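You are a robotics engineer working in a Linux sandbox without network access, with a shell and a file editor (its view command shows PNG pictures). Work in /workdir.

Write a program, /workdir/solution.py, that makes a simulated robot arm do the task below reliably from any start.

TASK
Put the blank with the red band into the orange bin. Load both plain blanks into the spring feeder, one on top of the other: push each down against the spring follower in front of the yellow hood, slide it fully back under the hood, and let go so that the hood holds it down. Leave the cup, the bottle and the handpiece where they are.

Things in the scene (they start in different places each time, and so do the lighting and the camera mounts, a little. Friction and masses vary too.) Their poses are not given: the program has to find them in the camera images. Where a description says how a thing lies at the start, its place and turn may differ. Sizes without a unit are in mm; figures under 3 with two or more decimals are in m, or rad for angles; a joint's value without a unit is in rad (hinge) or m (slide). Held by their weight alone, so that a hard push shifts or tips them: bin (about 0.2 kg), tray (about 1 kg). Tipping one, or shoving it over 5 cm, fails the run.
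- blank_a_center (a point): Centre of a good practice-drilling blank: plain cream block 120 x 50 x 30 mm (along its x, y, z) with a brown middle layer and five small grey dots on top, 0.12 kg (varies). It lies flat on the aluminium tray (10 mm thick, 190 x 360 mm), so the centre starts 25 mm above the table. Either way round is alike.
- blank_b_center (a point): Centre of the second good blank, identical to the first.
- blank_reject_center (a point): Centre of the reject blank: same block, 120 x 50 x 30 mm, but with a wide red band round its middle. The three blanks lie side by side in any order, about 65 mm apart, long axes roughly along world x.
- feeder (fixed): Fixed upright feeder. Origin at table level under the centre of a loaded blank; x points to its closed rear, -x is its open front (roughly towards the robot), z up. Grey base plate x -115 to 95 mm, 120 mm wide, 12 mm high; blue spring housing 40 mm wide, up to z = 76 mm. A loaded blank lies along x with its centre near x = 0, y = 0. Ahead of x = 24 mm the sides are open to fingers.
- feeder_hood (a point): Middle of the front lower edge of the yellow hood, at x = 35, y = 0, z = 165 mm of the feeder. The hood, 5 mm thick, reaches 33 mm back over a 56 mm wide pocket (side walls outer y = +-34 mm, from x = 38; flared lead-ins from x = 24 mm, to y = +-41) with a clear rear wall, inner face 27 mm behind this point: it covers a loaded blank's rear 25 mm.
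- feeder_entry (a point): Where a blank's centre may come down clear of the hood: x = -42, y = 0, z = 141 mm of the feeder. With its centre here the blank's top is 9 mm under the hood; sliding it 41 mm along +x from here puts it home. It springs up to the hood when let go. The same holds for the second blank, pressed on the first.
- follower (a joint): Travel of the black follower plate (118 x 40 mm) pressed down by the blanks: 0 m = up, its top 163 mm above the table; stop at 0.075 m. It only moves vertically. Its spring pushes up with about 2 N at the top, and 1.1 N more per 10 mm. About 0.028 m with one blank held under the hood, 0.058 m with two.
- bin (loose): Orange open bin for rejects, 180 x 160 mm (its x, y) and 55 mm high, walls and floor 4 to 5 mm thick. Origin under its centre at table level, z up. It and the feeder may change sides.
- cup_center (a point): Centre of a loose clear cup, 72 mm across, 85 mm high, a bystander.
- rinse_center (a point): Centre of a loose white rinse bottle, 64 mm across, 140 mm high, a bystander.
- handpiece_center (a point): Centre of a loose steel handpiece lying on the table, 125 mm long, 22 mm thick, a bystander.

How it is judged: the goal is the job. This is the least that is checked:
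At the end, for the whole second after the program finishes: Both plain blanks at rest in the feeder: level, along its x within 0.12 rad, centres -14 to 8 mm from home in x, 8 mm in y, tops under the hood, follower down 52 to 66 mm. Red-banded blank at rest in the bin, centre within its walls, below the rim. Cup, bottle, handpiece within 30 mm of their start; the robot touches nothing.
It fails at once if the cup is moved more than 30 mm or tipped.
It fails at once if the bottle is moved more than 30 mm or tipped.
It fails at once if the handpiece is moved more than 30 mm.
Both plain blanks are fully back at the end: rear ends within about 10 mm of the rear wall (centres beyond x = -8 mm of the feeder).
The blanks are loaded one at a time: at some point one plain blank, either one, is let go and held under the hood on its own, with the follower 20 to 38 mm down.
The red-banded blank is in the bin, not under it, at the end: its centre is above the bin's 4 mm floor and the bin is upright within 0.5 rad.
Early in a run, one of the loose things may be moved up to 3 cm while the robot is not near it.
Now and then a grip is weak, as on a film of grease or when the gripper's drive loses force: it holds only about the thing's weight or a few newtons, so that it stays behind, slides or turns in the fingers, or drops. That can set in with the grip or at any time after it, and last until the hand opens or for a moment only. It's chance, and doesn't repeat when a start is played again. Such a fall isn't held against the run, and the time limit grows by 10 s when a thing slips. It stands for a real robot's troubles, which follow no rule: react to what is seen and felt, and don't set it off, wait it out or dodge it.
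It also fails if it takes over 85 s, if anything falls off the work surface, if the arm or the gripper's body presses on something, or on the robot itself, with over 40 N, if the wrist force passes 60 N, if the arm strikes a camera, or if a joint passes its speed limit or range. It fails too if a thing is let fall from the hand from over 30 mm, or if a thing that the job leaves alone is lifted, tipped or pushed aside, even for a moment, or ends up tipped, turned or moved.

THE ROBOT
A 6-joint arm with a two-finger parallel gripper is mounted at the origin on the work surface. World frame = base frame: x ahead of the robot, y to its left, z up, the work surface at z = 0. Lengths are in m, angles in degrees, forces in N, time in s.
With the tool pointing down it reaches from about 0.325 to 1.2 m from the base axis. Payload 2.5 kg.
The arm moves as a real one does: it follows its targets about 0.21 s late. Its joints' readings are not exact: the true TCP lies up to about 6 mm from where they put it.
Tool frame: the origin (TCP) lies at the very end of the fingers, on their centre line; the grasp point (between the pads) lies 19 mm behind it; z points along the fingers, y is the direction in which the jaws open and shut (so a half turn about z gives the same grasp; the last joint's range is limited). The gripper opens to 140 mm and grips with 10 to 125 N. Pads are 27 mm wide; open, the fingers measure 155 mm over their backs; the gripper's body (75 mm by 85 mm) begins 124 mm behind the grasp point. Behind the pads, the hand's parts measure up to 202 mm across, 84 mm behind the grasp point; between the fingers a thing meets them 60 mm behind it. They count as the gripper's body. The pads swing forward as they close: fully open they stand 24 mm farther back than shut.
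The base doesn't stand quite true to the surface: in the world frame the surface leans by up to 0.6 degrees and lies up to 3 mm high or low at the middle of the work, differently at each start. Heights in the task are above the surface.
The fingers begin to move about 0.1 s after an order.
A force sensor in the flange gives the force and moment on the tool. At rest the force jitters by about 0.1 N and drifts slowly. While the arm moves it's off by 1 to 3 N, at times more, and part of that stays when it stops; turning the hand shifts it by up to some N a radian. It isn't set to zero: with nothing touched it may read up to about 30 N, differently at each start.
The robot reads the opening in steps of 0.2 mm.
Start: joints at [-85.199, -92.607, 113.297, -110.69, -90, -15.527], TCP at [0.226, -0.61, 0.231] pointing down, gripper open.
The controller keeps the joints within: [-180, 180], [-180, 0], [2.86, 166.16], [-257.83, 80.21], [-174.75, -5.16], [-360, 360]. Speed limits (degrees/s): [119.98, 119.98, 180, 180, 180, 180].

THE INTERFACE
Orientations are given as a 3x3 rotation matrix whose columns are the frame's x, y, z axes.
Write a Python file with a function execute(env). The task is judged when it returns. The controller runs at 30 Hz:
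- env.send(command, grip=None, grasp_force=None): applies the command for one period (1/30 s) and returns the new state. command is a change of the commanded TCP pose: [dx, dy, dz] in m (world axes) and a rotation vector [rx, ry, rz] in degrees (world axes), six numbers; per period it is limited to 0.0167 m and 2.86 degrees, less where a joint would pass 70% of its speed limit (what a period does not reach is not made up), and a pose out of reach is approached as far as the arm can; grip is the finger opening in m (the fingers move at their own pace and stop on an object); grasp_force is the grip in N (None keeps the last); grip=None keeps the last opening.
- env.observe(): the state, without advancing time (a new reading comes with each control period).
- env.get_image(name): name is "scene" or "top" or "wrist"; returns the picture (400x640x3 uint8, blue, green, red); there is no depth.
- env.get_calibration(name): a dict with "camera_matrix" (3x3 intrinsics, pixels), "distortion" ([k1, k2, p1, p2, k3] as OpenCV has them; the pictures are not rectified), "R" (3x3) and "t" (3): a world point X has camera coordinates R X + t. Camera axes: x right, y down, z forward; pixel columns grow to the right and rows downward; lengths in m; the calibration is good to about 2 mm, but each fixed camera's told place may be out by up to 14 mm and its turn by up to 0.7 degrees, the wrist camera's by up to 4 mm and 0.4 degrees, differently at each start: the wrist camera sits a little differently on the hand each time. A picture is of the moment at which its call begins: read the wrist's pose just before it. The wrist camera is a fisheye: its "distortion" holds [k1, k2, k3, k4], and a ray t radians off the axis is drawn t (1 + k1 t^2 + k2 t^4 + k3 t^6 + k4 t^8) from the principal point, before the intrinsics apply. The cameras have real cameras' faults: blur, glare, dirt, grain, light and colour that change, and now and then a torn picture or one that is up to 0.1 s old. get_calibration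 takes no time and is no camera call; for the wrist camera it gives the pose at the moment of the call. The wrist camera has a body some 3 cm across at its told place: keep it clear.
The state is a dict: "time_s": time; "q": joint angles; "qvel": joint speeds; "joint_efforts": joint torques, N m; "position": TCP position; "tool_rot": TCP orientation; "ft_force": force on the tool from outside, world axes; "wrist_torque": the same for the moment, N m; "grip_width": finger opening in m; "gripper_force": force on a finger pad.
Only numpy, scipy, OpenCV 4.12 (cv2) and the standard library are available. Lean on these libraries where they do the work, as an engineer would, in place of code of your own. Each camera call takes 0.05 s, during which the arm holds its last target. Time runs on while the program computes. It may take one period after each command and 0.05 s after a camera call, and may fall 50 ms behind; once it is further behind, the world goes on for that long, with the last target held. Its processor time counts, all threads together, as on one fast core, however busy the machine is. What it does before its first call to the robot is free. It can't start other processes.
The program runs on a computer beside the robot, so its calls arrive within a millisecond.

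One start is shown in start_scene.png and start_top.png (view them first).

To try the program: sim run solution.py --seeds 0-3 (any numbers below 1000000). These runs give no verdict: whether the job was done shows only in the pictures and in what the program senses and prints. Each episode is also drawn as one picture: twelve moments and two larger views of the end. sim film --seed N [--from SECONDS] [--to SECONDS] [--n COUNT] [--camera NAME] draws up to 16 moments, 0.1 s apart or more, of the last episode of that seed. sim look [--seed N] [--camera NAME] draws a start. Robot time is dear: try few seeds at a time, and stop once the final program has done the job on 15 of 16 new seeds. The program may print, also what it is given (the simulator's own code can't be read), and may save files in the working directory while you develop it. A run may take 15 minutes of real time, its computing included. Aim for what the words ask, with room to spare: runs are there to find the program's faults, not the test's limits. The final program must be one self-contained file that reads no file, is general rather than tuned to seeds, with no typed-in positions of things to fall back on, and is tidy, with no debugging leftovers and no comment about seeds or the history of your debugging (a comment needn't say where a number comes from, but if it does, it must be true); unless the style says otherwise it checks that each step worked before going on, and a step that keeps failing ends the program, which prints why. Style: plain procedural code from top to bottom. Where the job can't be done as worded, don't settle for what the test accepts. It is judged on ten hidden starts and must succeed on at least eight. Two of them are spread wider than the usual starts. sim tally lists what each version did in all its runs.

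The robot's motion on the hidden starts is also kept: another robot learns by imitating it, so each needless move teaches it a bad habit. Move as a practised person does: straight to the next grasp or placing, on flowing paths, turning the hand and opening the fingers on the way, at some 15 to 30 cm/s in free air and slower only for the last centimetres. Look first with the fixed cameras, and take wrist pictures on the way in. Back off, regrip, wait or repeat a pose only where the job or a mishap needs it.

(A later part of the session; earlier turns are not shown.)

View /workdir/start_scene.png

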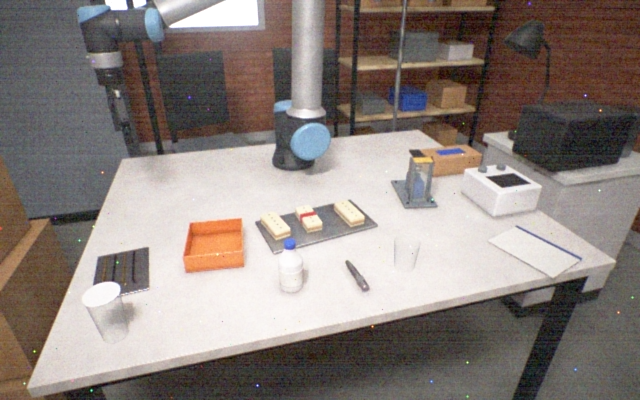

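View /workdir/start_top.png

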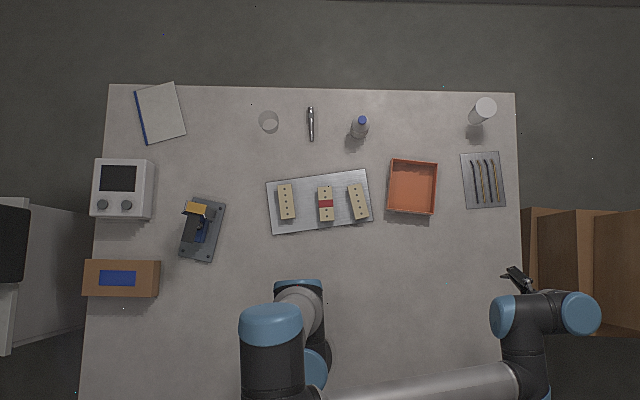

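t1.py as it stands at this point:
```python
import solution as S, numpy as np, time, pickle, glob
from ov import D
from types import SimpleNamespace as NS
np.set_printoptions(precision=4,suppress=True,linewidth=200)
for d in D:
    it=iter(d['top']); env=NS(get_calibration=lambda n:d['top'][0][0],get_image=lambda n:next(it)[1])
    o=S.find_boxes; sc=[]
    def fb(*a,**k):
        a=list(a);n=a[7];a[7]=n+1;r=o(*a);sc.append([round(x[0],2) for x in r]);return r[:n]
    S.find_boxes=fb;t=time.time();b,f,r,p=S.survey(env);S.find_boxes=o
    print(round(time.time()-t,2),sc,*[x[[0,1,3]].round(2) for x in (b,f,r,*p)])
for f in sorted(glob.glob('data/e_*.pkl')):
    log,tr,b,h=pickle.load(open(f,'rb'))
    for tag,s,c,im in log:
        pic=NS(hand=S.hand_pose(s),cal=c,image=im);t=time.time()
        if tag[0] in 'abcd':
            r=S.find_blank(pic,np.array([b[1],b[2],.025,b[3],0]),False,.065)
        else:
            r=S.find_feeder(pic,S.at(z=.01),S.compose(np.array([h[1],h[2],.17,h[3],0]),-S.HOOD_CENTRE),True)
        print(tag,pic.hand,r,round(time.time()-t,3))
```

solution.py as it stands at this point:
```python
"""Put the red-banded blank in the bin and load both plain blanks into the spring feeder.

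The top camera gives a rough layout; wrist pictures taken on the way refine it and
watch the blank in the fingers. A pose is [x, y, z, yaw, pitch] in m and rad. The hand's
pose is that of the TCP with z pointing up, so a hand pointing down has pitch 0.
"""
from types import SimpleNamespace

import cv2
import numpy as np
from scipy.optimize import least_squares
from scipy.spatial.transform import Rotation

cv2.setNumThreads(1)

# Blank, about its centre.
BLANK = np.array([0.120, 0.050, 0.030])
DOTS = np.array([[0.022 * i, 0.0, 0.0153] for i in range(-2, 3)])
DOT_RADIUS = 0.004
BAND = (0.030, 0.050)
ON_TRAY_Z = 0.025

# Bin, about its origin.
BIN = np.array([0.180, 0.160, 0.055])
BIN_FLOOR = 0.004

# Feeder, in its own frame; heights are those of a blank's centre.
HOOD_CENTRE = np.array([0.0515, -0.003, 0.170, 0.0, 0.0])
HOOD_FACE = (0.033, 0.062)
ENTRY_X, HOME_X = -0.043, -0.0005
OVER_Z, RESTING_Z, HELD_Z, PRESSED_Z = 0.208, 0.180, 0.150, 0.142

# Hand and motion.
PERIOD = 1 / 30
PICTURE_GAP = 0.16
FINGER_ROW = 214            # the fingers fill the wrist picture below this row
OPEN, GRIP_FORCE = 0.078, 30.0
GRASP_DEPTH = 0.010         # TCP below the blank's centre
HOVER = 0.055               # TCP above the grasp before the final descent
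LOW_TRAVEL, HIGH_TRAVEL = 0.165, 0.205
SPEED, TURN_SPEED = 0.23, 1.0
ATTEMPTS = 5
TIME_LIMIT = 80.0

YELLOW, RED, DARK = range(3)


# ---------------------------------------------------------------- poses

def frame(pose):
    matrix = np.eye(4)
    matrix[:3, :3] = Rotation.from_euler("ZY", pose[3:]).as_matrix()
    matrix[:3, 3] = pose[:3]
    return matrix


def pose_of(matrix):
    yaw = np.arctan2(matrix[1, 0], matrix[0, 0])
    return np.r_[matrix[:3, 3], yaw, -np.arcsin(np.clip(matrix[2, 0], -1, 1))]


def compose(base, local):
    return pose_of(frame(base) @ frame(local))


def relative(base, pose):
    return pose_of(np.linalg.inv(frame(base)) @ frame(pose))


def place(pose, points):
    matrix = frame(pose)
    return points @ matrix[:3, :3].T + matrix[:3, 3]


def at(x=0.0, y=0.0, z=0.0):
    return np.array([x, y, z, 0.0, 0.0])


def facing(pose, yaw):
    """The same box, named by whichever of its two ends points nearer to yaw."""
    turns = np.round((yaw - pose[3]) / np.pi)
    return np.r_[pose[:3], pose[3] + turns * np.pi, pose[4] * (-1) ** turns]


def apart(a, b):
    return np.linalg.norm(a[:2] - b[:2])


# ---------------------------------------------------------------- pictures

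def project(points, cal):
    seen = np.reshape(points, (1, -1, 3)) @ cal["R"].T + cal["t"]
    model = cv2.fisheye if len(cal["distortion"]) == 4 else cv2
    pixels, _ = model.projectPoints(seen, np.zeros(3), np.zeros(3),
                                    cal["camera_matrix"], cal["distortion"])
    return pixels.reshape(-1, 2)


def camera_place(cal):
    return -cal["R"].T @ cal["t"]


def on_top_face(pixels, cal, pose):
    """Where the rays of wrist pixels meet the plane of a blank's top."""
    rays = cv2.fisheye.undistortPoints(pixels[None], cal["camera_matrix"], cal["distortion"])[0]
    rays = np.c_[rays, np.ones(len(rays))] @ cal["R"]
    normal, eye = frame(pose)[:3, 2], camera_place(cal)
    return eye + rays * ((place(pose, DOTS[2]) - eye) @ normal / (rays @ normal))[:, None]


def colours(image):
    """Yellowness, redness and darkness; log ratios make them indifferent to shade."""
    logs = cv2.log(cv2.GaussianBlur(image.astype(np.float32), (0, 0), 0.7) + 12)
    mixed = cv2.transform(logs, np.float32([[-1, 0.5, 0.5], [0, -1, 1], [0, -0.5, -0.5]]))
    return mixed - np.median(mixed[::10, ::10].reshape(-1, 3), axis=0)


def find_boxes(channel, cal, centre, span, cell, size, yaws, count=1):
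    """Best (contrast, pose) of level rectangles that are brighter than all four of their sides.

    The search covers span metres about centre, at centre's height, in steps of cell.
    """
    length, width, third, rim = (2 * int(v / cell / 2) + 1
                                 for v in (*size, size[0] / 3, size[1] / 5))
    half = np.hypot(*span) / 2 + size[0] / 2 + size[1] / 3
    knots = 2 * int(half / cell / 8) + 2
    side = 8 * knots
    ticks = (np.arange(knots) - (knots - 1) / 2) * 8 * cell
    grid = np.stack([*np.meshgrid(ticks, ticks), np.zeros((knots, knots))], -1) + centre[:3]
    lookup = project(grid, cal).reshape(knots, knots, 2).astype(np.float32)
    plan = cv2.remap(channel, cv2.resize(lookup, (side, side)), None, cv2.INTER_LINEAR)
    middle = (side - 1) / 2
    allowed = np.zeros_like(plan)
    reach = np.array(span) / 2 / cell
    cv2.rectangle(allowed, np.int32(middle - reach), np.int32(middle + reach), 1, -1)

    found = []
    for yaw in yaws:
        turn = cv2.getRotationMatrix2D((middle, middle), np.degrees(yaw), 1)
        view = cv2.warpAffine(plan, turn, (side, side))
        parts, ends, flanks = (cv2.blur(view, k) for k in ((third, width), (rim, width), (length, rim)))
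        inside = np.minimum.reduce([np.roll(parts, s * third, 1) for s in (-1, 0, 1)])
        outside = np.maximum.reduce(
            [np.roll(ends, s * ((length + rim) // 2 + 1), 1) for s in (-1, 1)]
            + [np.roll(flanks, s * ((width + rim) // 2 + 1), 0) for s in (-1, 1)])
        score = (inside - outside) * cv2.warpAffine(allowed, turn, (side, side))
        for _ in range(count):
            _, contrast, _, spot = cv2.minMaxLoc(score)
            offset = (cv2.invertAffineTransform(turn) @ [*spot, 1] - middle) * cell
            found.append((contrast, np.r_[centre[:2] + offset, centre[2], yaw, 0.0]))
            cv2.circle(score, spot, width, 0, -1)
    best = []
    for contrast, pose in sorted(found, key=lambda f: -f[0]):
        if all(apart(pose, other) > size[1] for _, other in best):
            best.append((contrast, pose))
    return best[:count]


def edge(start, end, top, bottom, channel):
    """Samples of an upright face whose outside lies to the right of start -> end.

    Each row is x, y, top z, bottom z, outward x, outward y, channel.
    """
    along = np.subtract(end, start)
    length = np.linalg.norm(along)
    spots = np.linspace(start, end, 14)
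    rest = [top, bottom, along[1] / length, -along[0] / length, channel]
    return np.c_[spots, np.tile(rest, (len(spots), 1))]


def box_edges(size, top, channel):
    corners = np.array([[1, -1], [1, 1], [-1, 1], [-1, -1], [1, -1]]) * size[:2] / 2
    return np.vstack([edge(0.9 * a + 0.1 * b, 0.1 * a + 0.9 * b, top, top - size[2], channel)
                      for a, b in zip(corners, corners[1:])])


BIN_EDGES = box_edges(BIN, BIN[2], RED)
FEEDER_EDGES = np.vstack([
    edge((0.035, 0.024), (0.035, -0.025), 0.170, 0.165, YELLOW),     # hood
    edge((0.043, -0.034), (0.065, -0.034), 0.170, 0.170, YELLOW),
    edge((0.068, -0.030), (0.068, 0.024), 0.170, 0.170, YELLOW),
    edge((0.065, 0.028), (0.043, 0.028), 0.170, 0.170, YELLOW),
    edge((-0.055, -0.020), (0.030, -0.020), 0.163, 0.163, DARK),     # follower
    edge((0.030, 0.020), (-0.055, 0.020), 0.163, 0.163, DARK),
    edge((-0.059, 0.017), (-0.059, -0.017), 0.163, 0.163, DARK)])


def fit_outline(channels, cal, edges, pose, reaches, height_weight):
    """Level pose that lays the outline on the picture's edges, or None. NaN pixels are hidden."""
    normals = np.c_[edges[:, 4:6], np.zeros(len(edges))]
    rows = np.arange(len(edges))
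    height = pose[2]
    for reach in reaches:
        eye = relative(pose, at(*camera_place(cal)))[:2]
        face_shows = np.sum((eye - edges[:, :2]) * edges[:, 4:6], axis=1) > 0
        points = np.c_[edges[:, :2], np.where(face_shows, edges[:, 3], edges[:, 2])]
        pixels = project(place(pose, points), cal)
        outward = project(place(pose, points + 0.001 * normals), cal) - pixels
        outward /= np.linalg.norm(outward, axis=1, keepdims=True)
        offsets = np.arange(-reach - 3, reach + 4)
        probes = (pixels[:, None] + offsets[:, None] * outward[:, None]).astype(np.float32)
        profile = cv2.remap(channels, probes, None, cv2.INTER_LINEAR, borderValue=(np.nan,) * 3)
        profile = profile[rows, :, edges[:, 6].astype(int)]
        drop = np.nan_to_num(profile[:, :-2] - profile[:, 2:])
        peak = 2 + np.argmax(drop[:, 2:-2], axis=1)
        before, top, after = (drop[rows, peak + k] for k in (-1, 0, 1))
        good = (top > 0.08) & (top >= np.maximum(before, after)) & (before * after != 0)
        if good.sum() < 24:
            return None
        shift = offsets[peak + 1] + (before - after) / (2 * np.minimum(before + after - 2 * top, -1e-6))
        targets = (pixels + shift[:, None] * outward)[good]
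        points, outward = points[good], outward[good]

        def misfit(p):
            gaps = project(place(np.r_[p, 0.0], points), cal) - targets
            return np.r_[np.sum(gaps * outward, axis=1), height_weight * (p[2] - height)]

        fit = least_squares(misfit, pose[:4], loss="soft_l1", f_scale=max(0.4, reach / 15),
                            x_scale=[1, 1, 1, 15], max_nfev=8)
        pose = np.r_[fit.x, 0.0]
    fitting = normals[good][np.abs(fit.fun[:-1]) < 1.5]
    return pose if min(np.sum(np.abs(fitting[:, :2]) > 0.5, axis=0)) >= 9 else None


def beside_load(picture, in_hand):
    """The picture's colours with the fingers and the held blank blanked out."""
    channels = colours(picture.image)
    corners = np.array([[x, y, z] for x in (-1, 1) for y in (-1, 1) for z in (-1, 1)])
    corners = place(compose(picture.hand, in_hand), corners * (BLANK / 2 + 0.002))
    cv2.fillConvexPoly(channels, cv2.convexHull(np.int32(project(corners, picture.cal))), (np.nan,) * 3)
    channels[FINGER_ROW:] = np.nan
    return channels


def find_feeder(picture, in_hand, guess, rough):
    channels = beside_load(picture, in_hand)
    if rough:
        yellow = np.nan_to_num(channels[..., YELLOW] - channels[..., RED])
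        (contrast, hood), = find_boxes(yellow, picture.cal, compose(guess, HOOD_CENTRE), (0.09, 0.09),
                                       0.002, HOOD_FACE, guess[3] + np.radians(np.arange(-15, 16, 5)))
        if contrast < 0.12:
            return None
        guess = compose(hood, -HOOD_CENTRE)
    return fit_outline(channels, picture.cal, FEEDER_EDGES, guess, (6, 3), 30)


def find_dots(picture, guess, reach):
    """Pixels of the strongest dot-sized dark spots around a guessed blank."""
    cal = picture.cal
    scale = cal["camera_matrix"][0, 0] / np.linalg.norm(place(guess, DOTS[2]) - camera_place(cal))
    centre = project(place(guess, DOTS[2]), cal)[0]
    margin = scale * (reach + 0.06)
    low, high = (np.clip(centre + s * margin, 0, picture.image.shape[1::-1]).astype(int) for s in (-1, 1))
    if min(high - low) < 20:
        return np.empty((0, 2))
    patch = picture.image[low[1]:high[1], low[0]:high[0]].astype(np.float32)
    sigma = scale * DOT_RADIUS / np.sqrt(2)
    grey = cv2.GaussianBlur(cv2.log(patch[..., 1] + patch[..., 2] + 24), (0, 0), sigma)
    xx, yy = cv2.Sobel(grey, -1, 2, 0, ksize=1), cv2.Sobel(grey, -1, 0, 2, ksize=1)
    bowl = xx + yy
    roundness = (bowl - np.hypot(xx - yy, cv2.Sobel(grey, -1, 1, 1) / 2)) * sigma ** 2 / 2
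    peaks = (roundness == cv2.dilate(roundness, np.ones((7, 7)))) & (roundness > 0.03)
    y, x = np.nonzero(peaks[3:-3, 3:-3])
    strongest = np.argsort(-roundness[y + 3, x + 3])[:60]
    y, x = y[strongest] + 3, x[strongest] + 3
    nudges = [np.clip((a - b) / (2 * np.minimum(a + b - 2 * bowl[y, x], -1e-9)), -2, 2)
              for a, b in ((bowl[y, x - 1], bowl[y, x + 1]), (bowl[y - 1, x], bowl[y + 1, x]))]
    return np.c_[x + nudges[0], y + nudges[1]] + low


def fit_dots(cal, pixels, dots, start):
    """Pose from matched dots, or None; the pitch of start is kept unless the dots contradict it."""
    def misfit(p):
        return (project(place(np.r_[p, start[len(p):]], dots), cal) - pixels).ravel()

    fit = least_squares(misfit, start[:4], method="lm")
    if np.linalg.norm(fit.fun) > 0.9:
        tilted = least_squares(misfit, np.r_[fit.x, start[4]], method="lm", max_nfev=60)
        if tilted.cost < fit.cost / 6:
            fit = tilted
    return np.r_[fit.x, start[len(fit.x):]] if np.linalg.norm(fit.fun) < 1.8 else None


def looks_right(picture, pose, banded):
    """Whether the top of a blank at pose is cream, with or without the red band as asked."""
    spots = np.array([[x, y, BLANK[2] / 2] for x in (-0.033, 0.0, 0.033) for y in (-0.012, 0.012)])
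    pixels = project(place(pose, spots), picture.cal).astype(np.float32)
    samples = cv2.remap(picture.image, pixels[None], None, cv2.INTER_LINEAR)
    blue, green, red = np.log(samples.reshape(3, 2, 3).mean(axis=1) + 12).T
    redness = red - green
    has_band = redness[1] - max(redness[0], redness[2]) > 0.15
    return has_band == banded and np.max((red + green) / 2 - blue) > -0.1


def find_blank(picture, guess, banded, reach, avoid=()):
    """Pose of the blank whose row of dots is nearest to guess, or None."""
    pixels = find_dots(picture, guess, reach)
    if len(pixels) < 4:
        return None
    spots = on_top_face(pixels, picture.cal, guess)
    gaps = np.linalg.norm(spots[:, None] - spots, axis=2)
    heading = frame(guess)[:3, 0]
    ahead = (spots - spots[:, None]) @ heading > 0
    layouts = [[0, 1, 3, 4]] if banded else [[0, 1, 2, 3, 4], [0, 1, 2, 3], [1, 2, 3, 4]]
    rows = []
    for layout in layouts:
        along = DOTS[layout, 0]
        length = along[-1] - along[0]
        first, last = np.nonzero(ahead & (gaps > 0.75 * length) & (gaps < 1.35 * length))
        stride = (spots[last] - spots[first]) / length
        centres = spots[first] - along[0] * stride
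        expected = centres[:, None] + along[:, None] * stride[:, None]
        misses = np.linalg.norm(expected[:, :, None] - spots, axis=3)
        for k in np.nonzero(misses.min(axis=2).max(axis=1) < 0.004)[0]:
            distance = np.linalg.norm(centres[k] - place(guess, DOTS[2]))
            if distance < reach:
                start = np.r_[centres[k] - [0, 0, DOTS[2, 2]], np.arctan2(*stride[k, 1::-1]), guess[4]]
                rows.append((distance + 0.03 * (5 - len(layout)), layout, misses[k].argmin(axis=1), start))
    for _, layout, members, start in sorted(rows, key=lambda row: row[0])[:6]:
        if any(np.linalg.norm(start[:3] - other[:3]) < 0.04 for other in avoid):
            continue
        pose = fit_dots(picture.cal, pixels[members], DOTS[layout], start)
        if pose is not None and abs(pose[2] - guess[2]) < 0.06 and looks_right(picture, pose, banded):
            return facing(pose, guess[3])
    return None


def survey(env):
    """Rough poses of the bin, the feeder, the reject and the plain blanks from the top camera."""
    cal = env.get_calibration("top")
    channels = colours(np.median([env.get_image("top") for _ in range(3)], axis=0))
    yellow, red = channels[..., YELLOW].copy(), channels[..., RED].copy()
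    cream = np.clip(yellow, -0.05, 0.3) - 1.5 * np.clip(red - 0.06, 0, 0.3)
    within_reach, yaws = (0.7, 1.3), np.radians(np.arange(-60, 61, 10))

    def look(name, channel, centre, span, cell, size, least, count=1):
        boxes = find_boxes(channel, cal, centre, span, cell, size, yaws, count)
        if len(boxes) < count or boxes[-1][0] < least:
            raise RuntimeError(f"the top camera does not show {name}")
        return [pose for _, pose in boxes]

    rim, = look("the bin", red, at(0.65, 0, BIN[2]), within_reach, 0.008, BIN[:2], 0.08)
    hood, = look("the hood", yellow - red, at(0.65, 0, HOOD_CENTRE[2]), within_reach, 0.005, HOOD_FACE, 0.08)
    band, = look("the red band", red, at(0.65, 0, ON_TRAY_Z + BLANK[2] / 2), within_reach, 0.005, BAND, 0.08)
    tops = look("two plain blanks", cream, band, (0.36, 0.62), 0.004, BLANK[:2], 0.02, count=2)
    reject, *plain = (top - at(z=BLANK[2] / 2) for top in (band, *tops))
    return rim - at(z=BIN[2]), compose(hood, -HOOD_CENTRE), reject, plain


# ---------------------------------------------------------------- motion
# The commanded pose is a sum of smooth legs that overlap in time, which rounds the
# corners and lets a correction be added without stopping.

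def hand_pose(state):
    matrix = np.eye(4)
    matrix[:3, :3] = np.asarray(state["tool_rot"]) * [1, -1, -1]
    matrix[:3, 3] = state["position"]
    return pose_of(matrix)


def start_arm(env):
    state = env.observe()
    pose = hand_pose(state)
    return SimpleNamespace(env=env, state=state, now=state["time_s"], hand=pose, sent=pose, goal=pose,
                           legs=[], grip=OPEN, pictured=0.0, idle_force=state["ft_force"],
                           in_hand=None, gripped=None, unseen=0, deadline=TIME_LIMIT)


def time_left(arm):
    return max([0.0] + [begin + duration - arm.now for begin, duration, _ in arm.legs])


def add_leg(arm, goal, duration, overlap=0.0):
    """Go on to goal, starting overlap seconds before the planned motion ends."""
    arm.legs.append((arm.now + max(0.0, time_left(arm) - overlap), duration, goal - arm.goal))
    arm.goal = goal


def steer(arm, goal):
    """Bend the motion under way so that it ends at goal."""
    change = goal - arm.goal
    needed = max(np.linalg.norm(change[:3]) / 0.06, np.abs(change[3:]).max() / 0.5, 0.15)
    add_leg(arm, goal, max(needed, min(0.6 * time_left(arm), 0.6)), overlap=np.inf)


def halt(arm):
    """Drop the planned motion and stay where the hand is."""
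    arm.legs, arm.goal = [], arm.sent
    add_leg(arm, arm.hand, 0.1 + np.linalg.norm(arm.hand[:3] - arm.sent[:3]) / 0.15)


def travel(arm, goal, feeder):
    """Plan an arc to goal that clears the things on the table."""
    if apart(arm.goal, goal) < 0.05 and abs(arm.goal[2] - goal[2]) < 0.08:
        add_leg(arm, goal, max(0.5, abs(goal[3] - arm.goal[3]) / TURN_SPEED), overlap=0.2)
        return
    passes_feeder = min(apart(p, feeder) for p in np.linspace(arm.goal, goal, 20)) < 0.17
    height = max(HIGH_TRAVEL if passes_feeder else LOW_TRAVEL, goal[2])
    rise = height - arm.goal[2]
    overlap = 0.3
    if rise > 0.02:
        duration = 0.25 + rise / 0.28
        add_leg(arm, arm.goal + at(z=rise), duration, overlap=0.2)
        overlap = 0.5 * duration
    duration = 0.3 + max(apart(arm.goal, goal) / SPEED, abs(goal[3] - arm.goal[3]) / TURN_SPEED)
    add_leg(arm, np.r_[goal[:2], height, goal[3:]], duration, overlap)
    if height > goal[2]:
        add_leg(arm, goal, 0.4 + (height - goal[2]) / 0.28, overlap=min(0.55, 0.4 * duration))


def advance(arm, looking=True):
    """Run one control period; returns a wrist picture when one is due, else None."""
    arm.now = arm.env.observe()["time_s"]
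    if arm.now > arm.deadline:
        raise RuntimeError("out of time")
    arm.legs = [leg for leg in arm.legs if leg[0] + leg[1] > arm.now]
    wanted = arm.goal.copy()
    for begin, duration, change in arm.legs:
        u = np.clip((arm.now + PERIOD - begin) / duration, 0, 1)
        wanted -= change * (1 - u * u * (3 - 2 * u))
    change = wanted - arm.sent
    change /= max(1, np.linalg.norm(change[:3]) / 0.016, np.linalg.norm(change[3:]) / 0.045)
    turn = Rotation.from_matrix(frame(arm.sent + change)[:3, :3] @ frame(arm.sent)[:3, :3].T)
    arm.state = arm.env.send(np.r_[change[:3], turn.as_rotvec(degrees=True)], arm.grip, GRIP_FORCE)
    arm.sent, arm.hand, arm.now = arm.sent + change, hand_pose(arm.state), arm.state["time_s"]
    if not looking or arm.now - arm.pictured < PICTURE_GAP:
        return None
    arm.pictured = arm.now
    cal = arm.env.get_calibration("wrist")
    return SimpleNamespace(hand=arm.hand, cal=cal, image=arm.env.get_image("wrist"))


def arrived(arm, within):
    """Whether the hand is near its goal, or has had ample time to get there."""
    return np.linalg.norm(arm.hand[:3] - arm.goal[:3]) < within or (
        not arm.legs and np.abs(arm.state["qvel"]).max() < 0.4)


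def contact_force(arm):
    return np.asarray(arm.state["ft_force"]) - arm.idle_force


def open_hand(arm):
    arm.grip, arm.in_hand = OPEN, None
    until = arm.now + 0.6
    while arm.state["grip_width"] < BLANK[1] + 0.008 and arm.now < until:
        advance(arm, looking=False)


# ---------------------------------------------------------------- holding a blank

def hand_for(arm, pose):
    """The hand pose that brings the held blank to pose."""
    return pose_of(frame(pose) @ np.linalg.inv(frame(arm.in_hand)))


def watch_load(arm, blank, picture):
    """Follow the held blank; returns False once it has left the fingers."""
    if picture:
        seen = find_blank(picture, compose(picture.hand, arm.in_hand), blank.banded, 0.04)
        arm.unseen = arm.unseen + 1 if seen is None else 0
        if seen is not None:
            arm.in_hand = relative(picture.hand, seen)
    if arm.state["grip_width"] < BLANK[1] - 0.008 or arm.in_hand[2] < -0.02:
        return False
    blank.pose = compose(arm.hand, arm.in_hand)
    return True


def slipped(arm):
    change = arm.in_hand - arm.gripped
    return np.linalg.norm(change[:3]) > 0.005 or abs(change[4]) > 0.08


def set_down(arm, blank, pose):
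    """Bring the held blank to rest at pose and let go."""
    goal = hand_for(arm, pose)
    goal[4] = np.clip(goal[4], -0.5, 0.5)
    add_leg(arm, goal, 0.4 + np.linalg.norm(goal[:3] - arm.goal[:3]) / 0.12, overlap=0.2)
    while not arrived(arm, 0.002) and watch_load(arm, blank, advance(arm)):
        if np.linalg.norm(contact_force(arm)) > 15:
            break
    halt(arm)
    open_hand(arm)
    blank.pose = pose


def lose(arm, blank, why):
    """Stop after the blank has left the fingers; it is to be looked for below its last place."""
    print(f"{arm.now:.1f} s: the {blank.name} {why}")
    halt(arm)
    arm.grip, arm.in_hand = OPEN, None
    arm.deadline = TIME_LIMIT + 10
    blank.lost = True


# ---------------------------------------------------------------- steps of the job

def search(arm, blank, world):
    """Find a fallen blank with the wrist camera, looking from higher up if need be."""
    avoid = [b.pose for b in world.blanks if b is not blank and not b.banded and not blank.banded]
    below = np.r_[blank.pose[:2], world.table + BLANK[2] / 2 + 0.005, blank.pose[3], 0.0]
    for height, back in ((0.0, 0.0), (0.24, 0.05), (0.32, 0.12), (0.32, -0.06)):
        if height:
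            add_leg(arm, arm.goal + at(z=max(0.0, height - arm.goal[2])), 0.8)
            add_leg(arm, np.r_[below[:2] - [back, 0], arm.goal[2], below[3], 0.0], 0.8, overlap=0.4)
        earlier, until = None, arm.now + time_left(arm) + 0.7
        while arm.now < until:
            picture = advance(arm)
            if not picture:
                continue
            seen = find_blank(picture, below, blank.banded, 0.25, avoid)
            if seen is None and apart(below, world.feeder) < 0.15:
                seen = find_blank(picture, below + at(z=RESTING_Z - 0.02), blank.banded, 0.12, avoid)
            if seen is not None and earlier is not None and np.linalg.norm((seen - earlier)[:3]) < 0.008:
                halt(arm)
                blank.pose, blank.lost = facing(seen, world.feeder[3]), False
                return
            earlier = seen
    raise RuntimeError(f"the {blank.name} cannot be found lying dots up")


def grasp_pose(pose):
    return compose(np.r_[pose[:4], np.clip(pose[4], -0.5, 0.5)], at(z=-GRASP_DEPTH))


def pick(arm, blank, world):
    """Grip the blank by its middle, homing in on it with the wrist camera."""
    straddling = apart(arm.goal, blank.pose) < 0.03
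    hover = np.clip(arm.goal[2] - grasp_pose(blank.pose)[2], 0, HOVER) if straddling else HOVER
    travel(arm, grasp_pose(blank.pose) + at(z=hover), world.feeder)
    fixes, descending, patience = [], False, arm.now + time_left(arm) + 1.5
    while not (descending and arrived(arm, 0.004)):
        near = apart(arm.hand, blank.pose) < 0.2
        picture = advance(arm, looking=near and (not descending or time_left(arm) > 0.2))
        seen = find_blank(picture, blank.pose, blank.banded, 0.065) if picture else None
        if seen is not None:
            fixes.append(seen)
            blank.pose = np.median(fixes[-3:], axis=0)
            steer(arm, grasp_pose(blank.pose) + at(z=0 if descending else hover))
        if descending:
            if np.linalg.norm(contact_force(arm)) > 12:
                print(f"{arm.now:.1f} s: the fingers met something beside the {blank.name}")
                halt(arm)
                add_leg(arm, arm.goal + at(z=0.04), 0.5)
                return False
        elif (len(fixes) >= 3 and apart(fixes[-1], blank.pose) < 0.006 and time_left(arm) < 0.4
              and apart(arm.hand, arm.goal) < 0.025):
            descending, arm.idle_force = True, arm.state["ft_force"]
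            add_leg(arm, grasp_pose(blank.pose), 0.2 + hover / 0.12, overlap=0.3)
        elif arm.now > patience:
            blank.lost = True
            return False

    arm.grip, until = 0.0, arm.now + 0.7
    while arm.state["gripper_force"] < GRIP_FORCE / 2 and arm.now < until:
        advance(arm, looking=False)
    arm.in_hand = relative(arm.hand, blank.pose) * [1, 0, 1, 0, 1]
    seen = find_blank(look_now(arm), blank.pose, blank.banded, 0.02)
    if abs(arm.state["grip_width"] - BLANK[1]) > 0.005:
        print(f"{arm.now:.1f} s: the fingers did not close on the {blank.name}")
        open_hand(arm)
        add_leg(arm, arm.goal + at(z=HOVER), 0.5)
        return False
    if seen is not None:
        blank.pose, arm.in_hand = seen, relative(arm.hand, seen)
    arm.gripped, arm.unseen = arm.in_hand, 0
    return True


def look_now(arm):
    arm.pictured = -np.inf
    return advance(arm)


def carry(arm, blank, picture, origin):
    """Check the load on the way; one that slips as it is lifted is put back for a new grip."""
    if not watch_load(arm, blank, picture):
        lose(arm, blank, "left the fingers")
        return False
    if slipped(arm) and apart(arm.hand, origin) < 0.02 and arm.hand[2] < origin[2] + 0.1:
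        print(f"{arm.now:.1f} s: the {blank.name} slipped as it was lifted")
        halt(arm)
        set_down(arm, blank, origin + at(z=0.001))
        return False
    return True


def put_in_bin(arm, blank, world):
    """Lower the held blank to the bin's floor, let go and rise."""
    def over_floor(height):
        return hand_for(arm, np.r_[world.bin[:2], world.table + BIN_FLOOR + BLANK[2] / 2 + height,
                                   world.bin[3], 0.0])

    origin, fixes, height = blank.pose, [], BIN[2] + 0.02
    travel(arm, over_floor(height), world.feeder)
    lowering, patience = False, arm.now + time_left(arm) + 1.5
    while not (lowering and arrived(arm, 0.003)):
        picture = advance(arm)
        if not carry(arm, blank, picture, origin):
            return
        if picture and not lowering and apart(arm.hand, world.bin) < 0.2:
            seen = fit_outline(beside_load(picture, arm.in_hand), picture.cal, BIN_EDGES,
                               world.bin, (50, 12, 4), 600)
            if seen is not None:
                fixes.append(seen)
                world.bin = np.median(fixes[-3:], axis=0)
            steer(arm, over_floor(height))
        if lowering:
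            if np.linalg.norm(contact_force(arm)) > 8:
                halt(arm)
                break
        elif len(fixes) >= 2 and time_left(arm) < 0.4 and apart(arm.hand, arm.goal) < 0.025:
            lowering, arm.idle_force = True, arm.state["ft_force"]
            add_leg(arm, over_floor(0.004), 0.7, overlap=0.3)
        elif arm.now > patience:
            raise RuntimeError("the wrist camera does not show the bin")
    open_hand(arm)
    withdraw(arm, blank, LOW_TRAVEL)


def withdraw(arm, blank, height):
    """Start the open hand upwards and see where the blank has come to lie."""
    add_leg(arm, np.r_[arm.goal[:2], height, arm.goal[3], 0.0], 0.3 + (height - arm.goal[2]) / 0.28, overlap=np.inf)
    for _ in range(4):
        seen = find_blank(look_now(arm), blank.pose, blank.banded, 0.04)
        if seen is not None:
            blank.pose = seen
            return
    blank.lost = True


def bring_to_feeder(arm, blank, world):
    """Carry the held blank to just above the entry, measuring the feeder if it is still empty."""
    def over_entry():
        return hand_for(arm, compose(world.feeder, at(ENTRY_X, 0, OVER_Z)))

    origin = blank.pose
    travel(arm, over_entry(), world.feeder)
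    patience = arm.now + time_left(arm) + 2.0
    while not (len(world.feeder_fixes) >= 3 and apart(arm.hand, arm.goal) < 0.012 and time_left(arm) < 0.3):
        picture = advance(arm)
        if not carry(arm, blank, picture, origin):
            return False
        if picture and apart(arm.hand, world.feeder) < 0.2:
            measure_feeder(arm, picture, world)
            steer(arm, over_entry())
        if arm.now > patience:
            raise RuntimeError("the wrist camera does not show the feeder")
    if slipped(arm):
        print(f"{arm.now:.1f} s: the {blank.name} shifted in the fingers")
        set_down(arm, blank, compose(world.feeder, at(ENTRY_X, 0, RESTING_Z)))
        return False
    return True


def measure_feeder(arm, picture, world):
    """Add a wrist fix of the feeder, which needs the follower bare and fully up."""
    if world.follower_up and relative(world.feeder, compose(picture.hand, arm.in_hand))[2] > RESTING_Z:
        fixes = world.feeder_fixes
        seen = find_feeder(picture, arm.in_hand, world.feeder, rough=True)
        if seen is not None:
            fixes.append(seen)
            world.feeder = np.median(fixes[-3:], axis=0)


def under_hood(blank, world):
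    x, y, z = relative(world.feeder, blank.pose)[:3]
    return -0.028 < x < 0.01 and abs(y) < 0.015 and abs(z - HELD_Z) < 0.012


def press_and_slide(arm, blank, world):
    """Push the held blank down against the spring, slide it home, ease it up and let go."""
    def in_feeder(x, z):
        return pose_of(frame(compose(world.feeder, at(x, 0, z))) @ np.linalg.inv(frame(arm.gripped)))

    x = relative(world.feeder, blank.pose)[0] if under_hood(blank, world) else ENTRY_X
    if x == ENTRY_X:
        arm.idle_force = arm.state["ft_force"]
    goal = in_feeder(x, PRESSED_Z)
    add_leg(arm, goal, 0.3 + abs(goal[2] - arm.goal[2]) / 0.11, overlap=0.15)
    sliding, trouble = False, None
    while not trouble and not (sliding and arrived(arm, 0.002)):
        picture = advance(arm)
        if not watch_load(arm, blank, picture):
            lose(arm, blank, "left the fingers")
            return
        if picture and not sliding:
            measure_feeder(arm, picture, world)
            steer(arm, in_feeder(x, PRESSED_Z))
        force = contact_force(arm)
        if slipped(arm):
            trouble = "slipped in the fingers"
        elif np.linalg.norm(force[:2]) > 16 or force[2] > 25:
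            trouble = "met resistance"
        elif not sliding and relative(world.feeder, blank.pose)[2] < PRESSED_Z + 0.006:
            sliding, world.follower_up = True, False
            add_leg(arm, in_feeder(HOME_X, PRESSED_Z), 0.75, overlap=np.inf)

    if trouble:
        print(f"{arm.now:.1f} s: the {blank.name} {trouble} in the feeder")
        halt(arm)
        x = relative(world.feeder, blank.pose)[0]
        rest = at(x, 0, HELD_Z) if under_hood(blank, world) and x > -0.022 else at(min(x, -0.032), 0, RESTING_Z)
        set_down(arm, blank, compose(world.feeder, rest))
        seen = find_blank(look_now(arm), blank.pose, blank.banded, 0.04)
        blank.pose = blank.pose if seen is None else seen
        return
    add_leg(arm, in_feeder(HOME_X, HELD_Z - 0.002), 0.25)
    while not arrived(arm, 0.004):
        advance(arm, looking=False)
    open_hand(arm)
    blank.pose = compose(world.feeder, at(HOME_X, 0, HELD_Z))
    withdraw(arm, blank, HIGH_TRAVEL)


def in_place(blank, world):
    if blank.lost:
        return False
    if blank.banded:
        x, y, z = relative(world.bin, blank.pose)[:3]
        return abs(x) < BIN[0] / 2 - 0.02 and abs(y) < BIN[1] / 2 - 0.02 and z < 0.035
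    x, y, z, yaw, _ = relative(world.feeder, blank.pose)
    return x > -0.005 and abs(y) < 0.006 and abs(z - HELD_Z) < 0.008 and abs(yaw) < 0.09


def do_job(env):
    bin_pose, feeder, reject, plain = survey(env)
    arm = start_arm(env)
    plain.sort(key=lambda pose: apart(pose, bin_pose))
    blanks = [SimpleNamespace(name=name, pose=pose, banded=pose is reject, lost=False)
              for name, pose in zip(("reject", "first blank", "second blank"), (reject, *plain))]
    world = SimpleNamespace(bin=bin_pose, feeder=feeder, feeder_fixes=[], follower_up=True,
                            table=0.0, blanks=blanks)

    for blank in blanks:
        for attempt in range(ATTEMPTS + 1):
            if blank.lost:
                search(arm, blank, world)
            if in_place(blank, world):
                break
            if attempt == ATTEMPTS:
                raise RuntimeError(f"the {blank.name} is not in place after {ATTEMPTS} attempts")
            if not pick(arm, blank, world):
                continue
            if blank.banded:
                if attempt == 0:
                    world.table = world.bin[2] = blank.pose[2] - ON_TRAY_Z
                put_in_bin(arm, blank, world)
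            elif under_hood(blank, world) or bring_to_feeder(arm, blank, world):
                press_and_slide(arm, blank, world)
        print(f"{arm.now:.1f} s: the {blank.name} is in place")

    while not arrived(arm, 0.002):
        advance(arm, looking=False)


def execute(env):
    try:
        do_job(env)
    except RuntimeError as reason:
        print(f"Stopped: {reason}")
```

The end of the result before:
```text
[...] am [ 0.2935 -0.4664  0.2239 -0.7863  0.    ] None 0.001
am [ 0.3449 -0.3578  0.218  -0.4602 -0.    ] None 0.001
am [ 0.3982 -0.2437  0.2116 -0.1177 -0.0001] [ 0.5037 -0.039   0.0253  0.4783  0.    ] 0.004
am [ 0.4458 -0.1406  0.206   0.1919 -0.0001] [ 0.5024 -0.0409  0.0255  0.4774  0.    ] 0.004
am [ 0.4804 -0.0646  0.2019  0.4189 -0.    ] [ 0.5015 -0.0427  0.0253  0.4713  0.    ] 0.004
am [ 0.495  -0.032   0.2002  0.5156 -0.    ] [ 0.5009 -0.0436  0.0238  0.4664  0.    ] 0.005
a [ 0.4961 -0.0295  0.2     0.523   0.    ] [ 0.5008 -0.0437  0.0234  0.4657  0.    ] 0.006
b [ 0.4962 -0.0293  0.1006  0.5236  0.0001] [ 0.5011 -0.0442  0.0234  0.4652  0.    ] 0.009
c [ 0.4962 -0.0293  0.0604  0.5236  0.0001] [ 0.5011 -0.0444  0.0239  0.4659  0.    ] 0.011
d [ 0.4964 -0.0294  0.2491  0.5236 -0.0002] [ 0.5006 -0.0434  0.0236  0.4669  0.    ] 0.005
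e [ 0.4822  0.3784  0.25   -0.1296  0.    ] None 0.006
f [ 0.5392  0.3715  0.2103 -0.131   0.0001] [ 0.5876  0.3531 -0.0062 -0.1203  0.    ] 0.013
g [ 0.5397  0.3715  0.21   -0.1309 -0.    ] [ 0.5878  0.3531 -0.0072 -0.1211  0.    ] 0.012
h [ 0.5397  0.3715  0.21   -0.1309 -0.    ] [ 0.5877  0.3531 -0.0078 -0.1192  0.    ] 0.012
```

```bash
cd /workdir; python3 - <<'E'
s=open('solution.py').read()
def rep(a,b):
    global s
    assert s.count(a)==1,a
    s=s.replace(a,b)
rep('''    logs = cv2.log(cv2.GaussianBlur(image.astype(np.float32), (0, 0), 0.7) + 12)
    mixed = cv2.transform(logs, np.float32([[-1, 0.5, 0.5], [0, -1, 1], [0, -0.5, -0.5]]))
''','''    image = cv2.GaussianBlur(image.astype(np.float32), (0, 0), 0.7) + 12
    image = cv2.log(image) if ratios else image / np.median(image[::10, ::10])
    mixed = cv2.transform(image, np.float32([[-1, 0.5, 0.5], [0, -1, 1], [0, -0.5, -0.5]]))
''')
rep('''def colours(image):
    """Yellowness, redness and darkness; log ratios make them indifferent to shade."""''','''def colours(image, ratios=True):
    """Yellowness, redness and darkness. Ratios ignore shade; differences keep edges in place."""''')
rep('''    length, width, third, rim = (2 * int(v / cell / 2) + 1
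                                 for v in (*size, size[0] / 3, size[1] / 5))
''','''    length, width, third, rim = (2 * int(max(v / cell - 1, 0) / 2) + 1
                                 for v in (*size, size[0] / 3, size[1] / 3))
''')
rep("np.roll(parts, s * third, 1)","np.roll(parts, s * ((length - third) // 2), 1)")
rep("size[0] / 2 + size[1] / 3","size[0] / 2 + size[1] / 2")
rep("def beside_load(picture, in_hand):","def beside_load(picture, in_hand, ratios):")
rep("channels = colours(picture.image)","channels = colours(picture.image, ratios)")
rep("beside_load(picture, arm.in_hand)","beside_load(picture, arm.in_hand, ratios=True)")
a=s.index("def find_feeder");b=s.index("def find_dots")
s=s[:a]+'''def find_feeder(picture, in_hand, guess):
    """Pose of the empty feeder from its hood and follower, or None."""
    channels = beside_load(picture, in_hand, ratios=False)
    (contrast, hood), = find_boxes(np.nan_to_num(channels[..., YELLOW]), picture.cal,
                                   compose(guess, HOOD_CENTRE), (0.09, 0.09), 0.002, HOOD_FACE,
                                   guess[3] + np.radians(np.arange(-20, 21, 4)))
    if contrast < 0.1:
        return None
    return fit_outline(channels, picture.cal, FEEDER_EDGES, compose(hood, -HOOD_CENTRE), (6, 3, 3), 30)


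'''+s[b:]
rep(", world.feeder, rough=True)",", world.feeder)")
a=s.index("    within_reach, yaws");b=s.index("# ---------------------------------------------------------------- motion")
s=s[:a]+'''    middle, table, spot = at(x=0.65), (0.7, 1.3), (0.02, 0.02)

    def look(name, channel, centre, span, cell, size, least, count=1):
        yaws = np.radians(np.arange(-60, 61, 4 if span is spot else 10))
        boxes = find_boxes(channel, cal, centre, span, cell, size, yaws, count)
        if len(boxes) < count or boxes[-1][0] < least:
            raise RuntimeError(f"the top camera does not show {name}")
        return [pose for _, pose in boxes]

    rim, = look("the bin", red, middle + at(z=BIN[2]), table, 0.008, BIN[:2], 0.08)
    hood, = look("the hood", yellow - red, middle + at(z=HOOD_CENTRE[2]), table, 0.005, HOOD_FACE, 0.08)
    hood, = look("the hood", yellow - red, hood, spot, 0.0015, HOOD_FACE, 0.05)
    band, = look("the red band", red, middle + at(z=ON_TRAY_Z + BLANK[2] / 2), table, 0.005, BAND, 0.08)
    band, = look("the reject", np.minimum(yellow, 0.2), band, spot, 0.002, BLANK[:2], 0.0)
    for pose, radius in ((hood, 0.07), (band, 0.02)):
        centre, side = project([pose[:3], pose[:3] + [0, radius, 0]], cal)
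        cv2.circle(cream, np.int32(centre), int(np.linalg.norm(side - centre)), 0, -1)
    tops = look("two plain blanks", cream, band, (0.36, 0.62), 0.004, BLANK[:2], 0.015, count=2)
    reject, *plain = (top - at(z=BLANK[2] / 2) for top in (band, *tops))
    return rim - at(z=BIN[2]), compose(hood, -HOOD_CENTRE), reject, plain


'''+s[b:]
open('solution.py','w').write(s)
E
sed -i 's/,True)$/)/' t1.py; python3 t1.py | grep -v '^am\|^[bcd] '
```

```text
0.15 [[0.37, 0.03], [0.42, 0.1], [0.4, -0.0], [0.34, 0.08], [0.1, -0.0], [0.07, 0.06, 0.02]] [ 0.4  -0.34  0.  ] [ 0.54  0.38 -0.28] [ 0.53  0.2  -0.49] [ 0.47 -0.03 -0.35] [ 0.5   0.09 -0.17]
0.11 [[0.4, 0.04], [0.52, 0.09], [0.5, 0.0], [0.49, 0.05], [0.14, -0.0], [0.13, 0.13, 0.01]] [ 0.61 -0.28  0.17] [ 0.58  0.37 -0.14] [ 0.5   0.08 -0.07] [ 0.51  0.2  -0.87] [ 0.5  -0.03  0.52]
0.11 [[0.27, 0.04], [0.38, 0.11], [0.36, -0.0], [0.49, 0.12], [0.18, -0.0], [0.17, 0.17, 0.03]] [0.56 0.41 0.  ] [ 0.58 -0.3  -0.07] [ 0.42 -0.09 -0.21] [ 0.49  0.12 -0.35] [ 0.45  0.01 -0.35]
0.1 [[0.34, 0.03], [0.51, 0.09], [0.44, -0.0], [0.47, 0.06], [0.15, -0.0], [0.15, 0.15, 0.02]] [0.51 0.37 0.  ] [ 0.56 -0.31  0.  ] [ 0.56  0.13 -0.21] [ 0.49 -0.09 -0.35] [ 0.52  0.03 -0.17]
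0.11 [[0.4, 0.02], [0.42, 0.13], [0.39, 0.0], [0.45, 0.08], [0.15, -0.0], [0.15, 0.14, 0.02]] [ 0.49 -0.37  0.  ] [0.5  0.3  0.07] [ 0.6  -0.06  0.28] [ 0.62 -0.15 -0.35] [0.58 0.04 0.17]
0.12 [[0.43, 0.03], [0.3, 0.11], [0.29, -0.0], [0.5, 0.07], [0.15, -0.0], [0.14, 0.11, 0.02]] [ 0.54 -0.34  0.17] [ 0.52  0.39 -0.28] [ 0.49 -0.04  0.21] [0.47 0.08 0.17] [ 0.45  0.19 -0.35]
0.12 [[0.39, 0.03], [0.37, 0.1], [0.37, -0.0], [0.49, 0.1], [0.16, -0.0], [0.15, 0.15, 0.02]] [0.45 0.4  0.17] [ 0.39 -0.3   0.07] [ 0.58 -0.01  0.07] [0.57 0.08 0.35] [ 0.59  0.2  -0.17]
0.11 [[0.4, 0.03], [0.39, 0.1], [0.38, -0.0], [0.51, 0.09], [0.16, -0.0], [0.17, 0.16, 0.02]] [ 0.45 -0.37  0.  ] [ 0.47  0.42 -0.14] [ 0.62 -0.13  0.21] [0.6  0.09 0.  ] [ 0.59 -0.03  0.7 ]
0.11 [[0.4, 0.05], [0.42, 0.08], [0.39, -0.0], [0.45, 0.09], [0.16, -0.0], [0.16, 0.15, 0.03]] [ 0.55  0.33 -0.35] [ 0.54 -0.35  0.21] [ 0.47 -0.15  0.  ] [ 0.48  0.06 -0.17] [ 0.49 -0.05 -0.52]
0.11 [[0.36, 0.01], [0.42, 0.07], [0.4, 0.0], [0.42, 0.09], [0.02, -0.0], [0.05, 0.03, 0.02]] [ 0.58 -0.38  0.17] [ 0.5   0.25 -0.14] [ 0.51  0.06 -0.14] [ 0.5  -0.18 -0.7 ] [ 0.5  -0.05  0.  ]
0.11 [[0.44, 0.04], [0.48, 0.12], [0.44, -0.0], [0.52, 0.08], [0.18, -0.0], [0.15, 0.15, 0.03]] [ 0.56  0.37 -0.17] [ 0.6  -0.33  0.21] [ 0.51 -0.11 -0.28] [ 0.51  0.02 -0.52] [ 0.56  0.12 -0.35]
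0.1 [[0.25, 0.03], [0.27, 0.04], [0.24, -0.0], [0.24, 0.09], [0.08, -0.0], [0.12, 0.05, 0.02]] [ 0.63 -0.29  0.  ] [ 0.55  0.34 -0.14] [ 0.41  0.03 -0.07] [0.41 0.13 0.52] [ 0.41 -0.07 -0.17]
0.11 [[0.4, 0.05], [0.34, 0.1], [0.29, 0.0], [0.42, 0.1], [0.16, -0.0], [0.16, 0.16, 0.02]] [ 0.58 -0.28 -0.17] [0.59 0.38 0.07] [0.53 0.08 0.07] [ 0.55 -0.07  0.  ] [0.53 0.16 0.17]
0.12 [[0.24, 0.05], [0.31, 0.08], [0.31, -0.0], [0.42, 0.11], [0.14, -0.0], [0.14, 0.14, 0.02]] [0.54 0.39 0.17] [ 0.53 -0.37  0.14] [0.46 0.05 0.28] [ 0.46 -0.16  0.  ] [ 0.46 -0.05  0.52]
0.12 [[0.41, 0.03], [0.29, 0.11], [0.26, -0.0], [0.38, 0.09], [0.18, -0.0], [0.17, 0.17, 0.03]] [ 0.47  0.39 -0.17] [ 0.53 -0.42  0.21] [ 0.53 -0.04  0.56] [0.5  0.04 0.7 ] [0.44 0.14 0.17]
0.11 [[0.41, 0.04], [0.23, 0.12], [0.22, -0.0], [0.4, 0.05], [0.16, -0.0], [0.16, 0.13, 0.02]] [0.62 0.33 0.17] [ 0.55 -0.41  0.28] [ 0.5   0.02 -0.35] [ 0.47 -0.13  0.  ] [ 0.47 -0.23 -0.17]
a [ 0.4746 -0.0254  0.2    -0.3929 -0.    ] [ 0.4647 -0.0205  0.0267 -0.4175  0.    ] 0.005
e [ 0.4379  0.3975  0.25   -0.2619  0.    ] [ 0.5248  0.3789 -0.0018 -0.273   0.    ] 0.018
f [ 0.4934  0.3833  0.2103 -0.2619  0.0001] [ 0.5246  0.3788 -0.0013 -0.2809  0.    ] 0.015
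g [ 0.4939  0.3832  0.21   -0.2618 -0.    ] [ 0.5244  0.3786 -0.0012 -0.2758  0.    ] 0.015
h [ 0.4939  0.3832  0.21   -0.2618 -0.    ] [ 0.5242  0.3786 -0.0003 -0.2776  0.    ] 0.015
a [ 0.4453  0.0083  0.2    -0.3929  0.    ] [ 0.4298  0.0092  0.0209 -0.4224  0.    ] 0.008
e [ 0.4787 -0.2898  0.25   -0.1314  0.    ] [ 0.5657 -0.3021 -0.0121 -0.0845  0.    ] 0.016
f [ 0.5358 -0.2977  0.2103 -0.1308  0.0001] [ 0.564  -0.3014 -0.0102 -0.0958  0.    ] 0.017
g [ 0.5363 -0.2978  0.21   -0.1309 -0.    ] [ 0.564  -0.3013 -0.0101 -0.0974  0.    ] 0.017
h [ 0.5363 -0.2978  0.21   -0.1309  0.    ] [ 0.564  -0.3013 -0.0101 -0.0972  0.    ] 0.015
a [ 0.4961 -0.0295  0.2     0.523   0.    ] [ 0.5008 -0.0437  0.0234  0.4657  0.    ] 0.007
e [ 0.4822  0.3784  0.25   -0.1296  0.    ] None 0.008
f [ 0.5392  0.3715  0.2103 -0.131   0.0001] [ 0.5886  0.353  -0.0085 -0.1224  0.    ] 0.016
g [ 0.5397  0.3715  0.21   -0.1309 -0.    ] [ 0.5886  0.353  -0.0085 -0.1223  0.    ] 0.016
h [ 0.5397  0.3715  0.21   -0.1309 -0.    ] [ 0.5886  0.353  -0.0087 -0.1217  0.    ] 0.018
```

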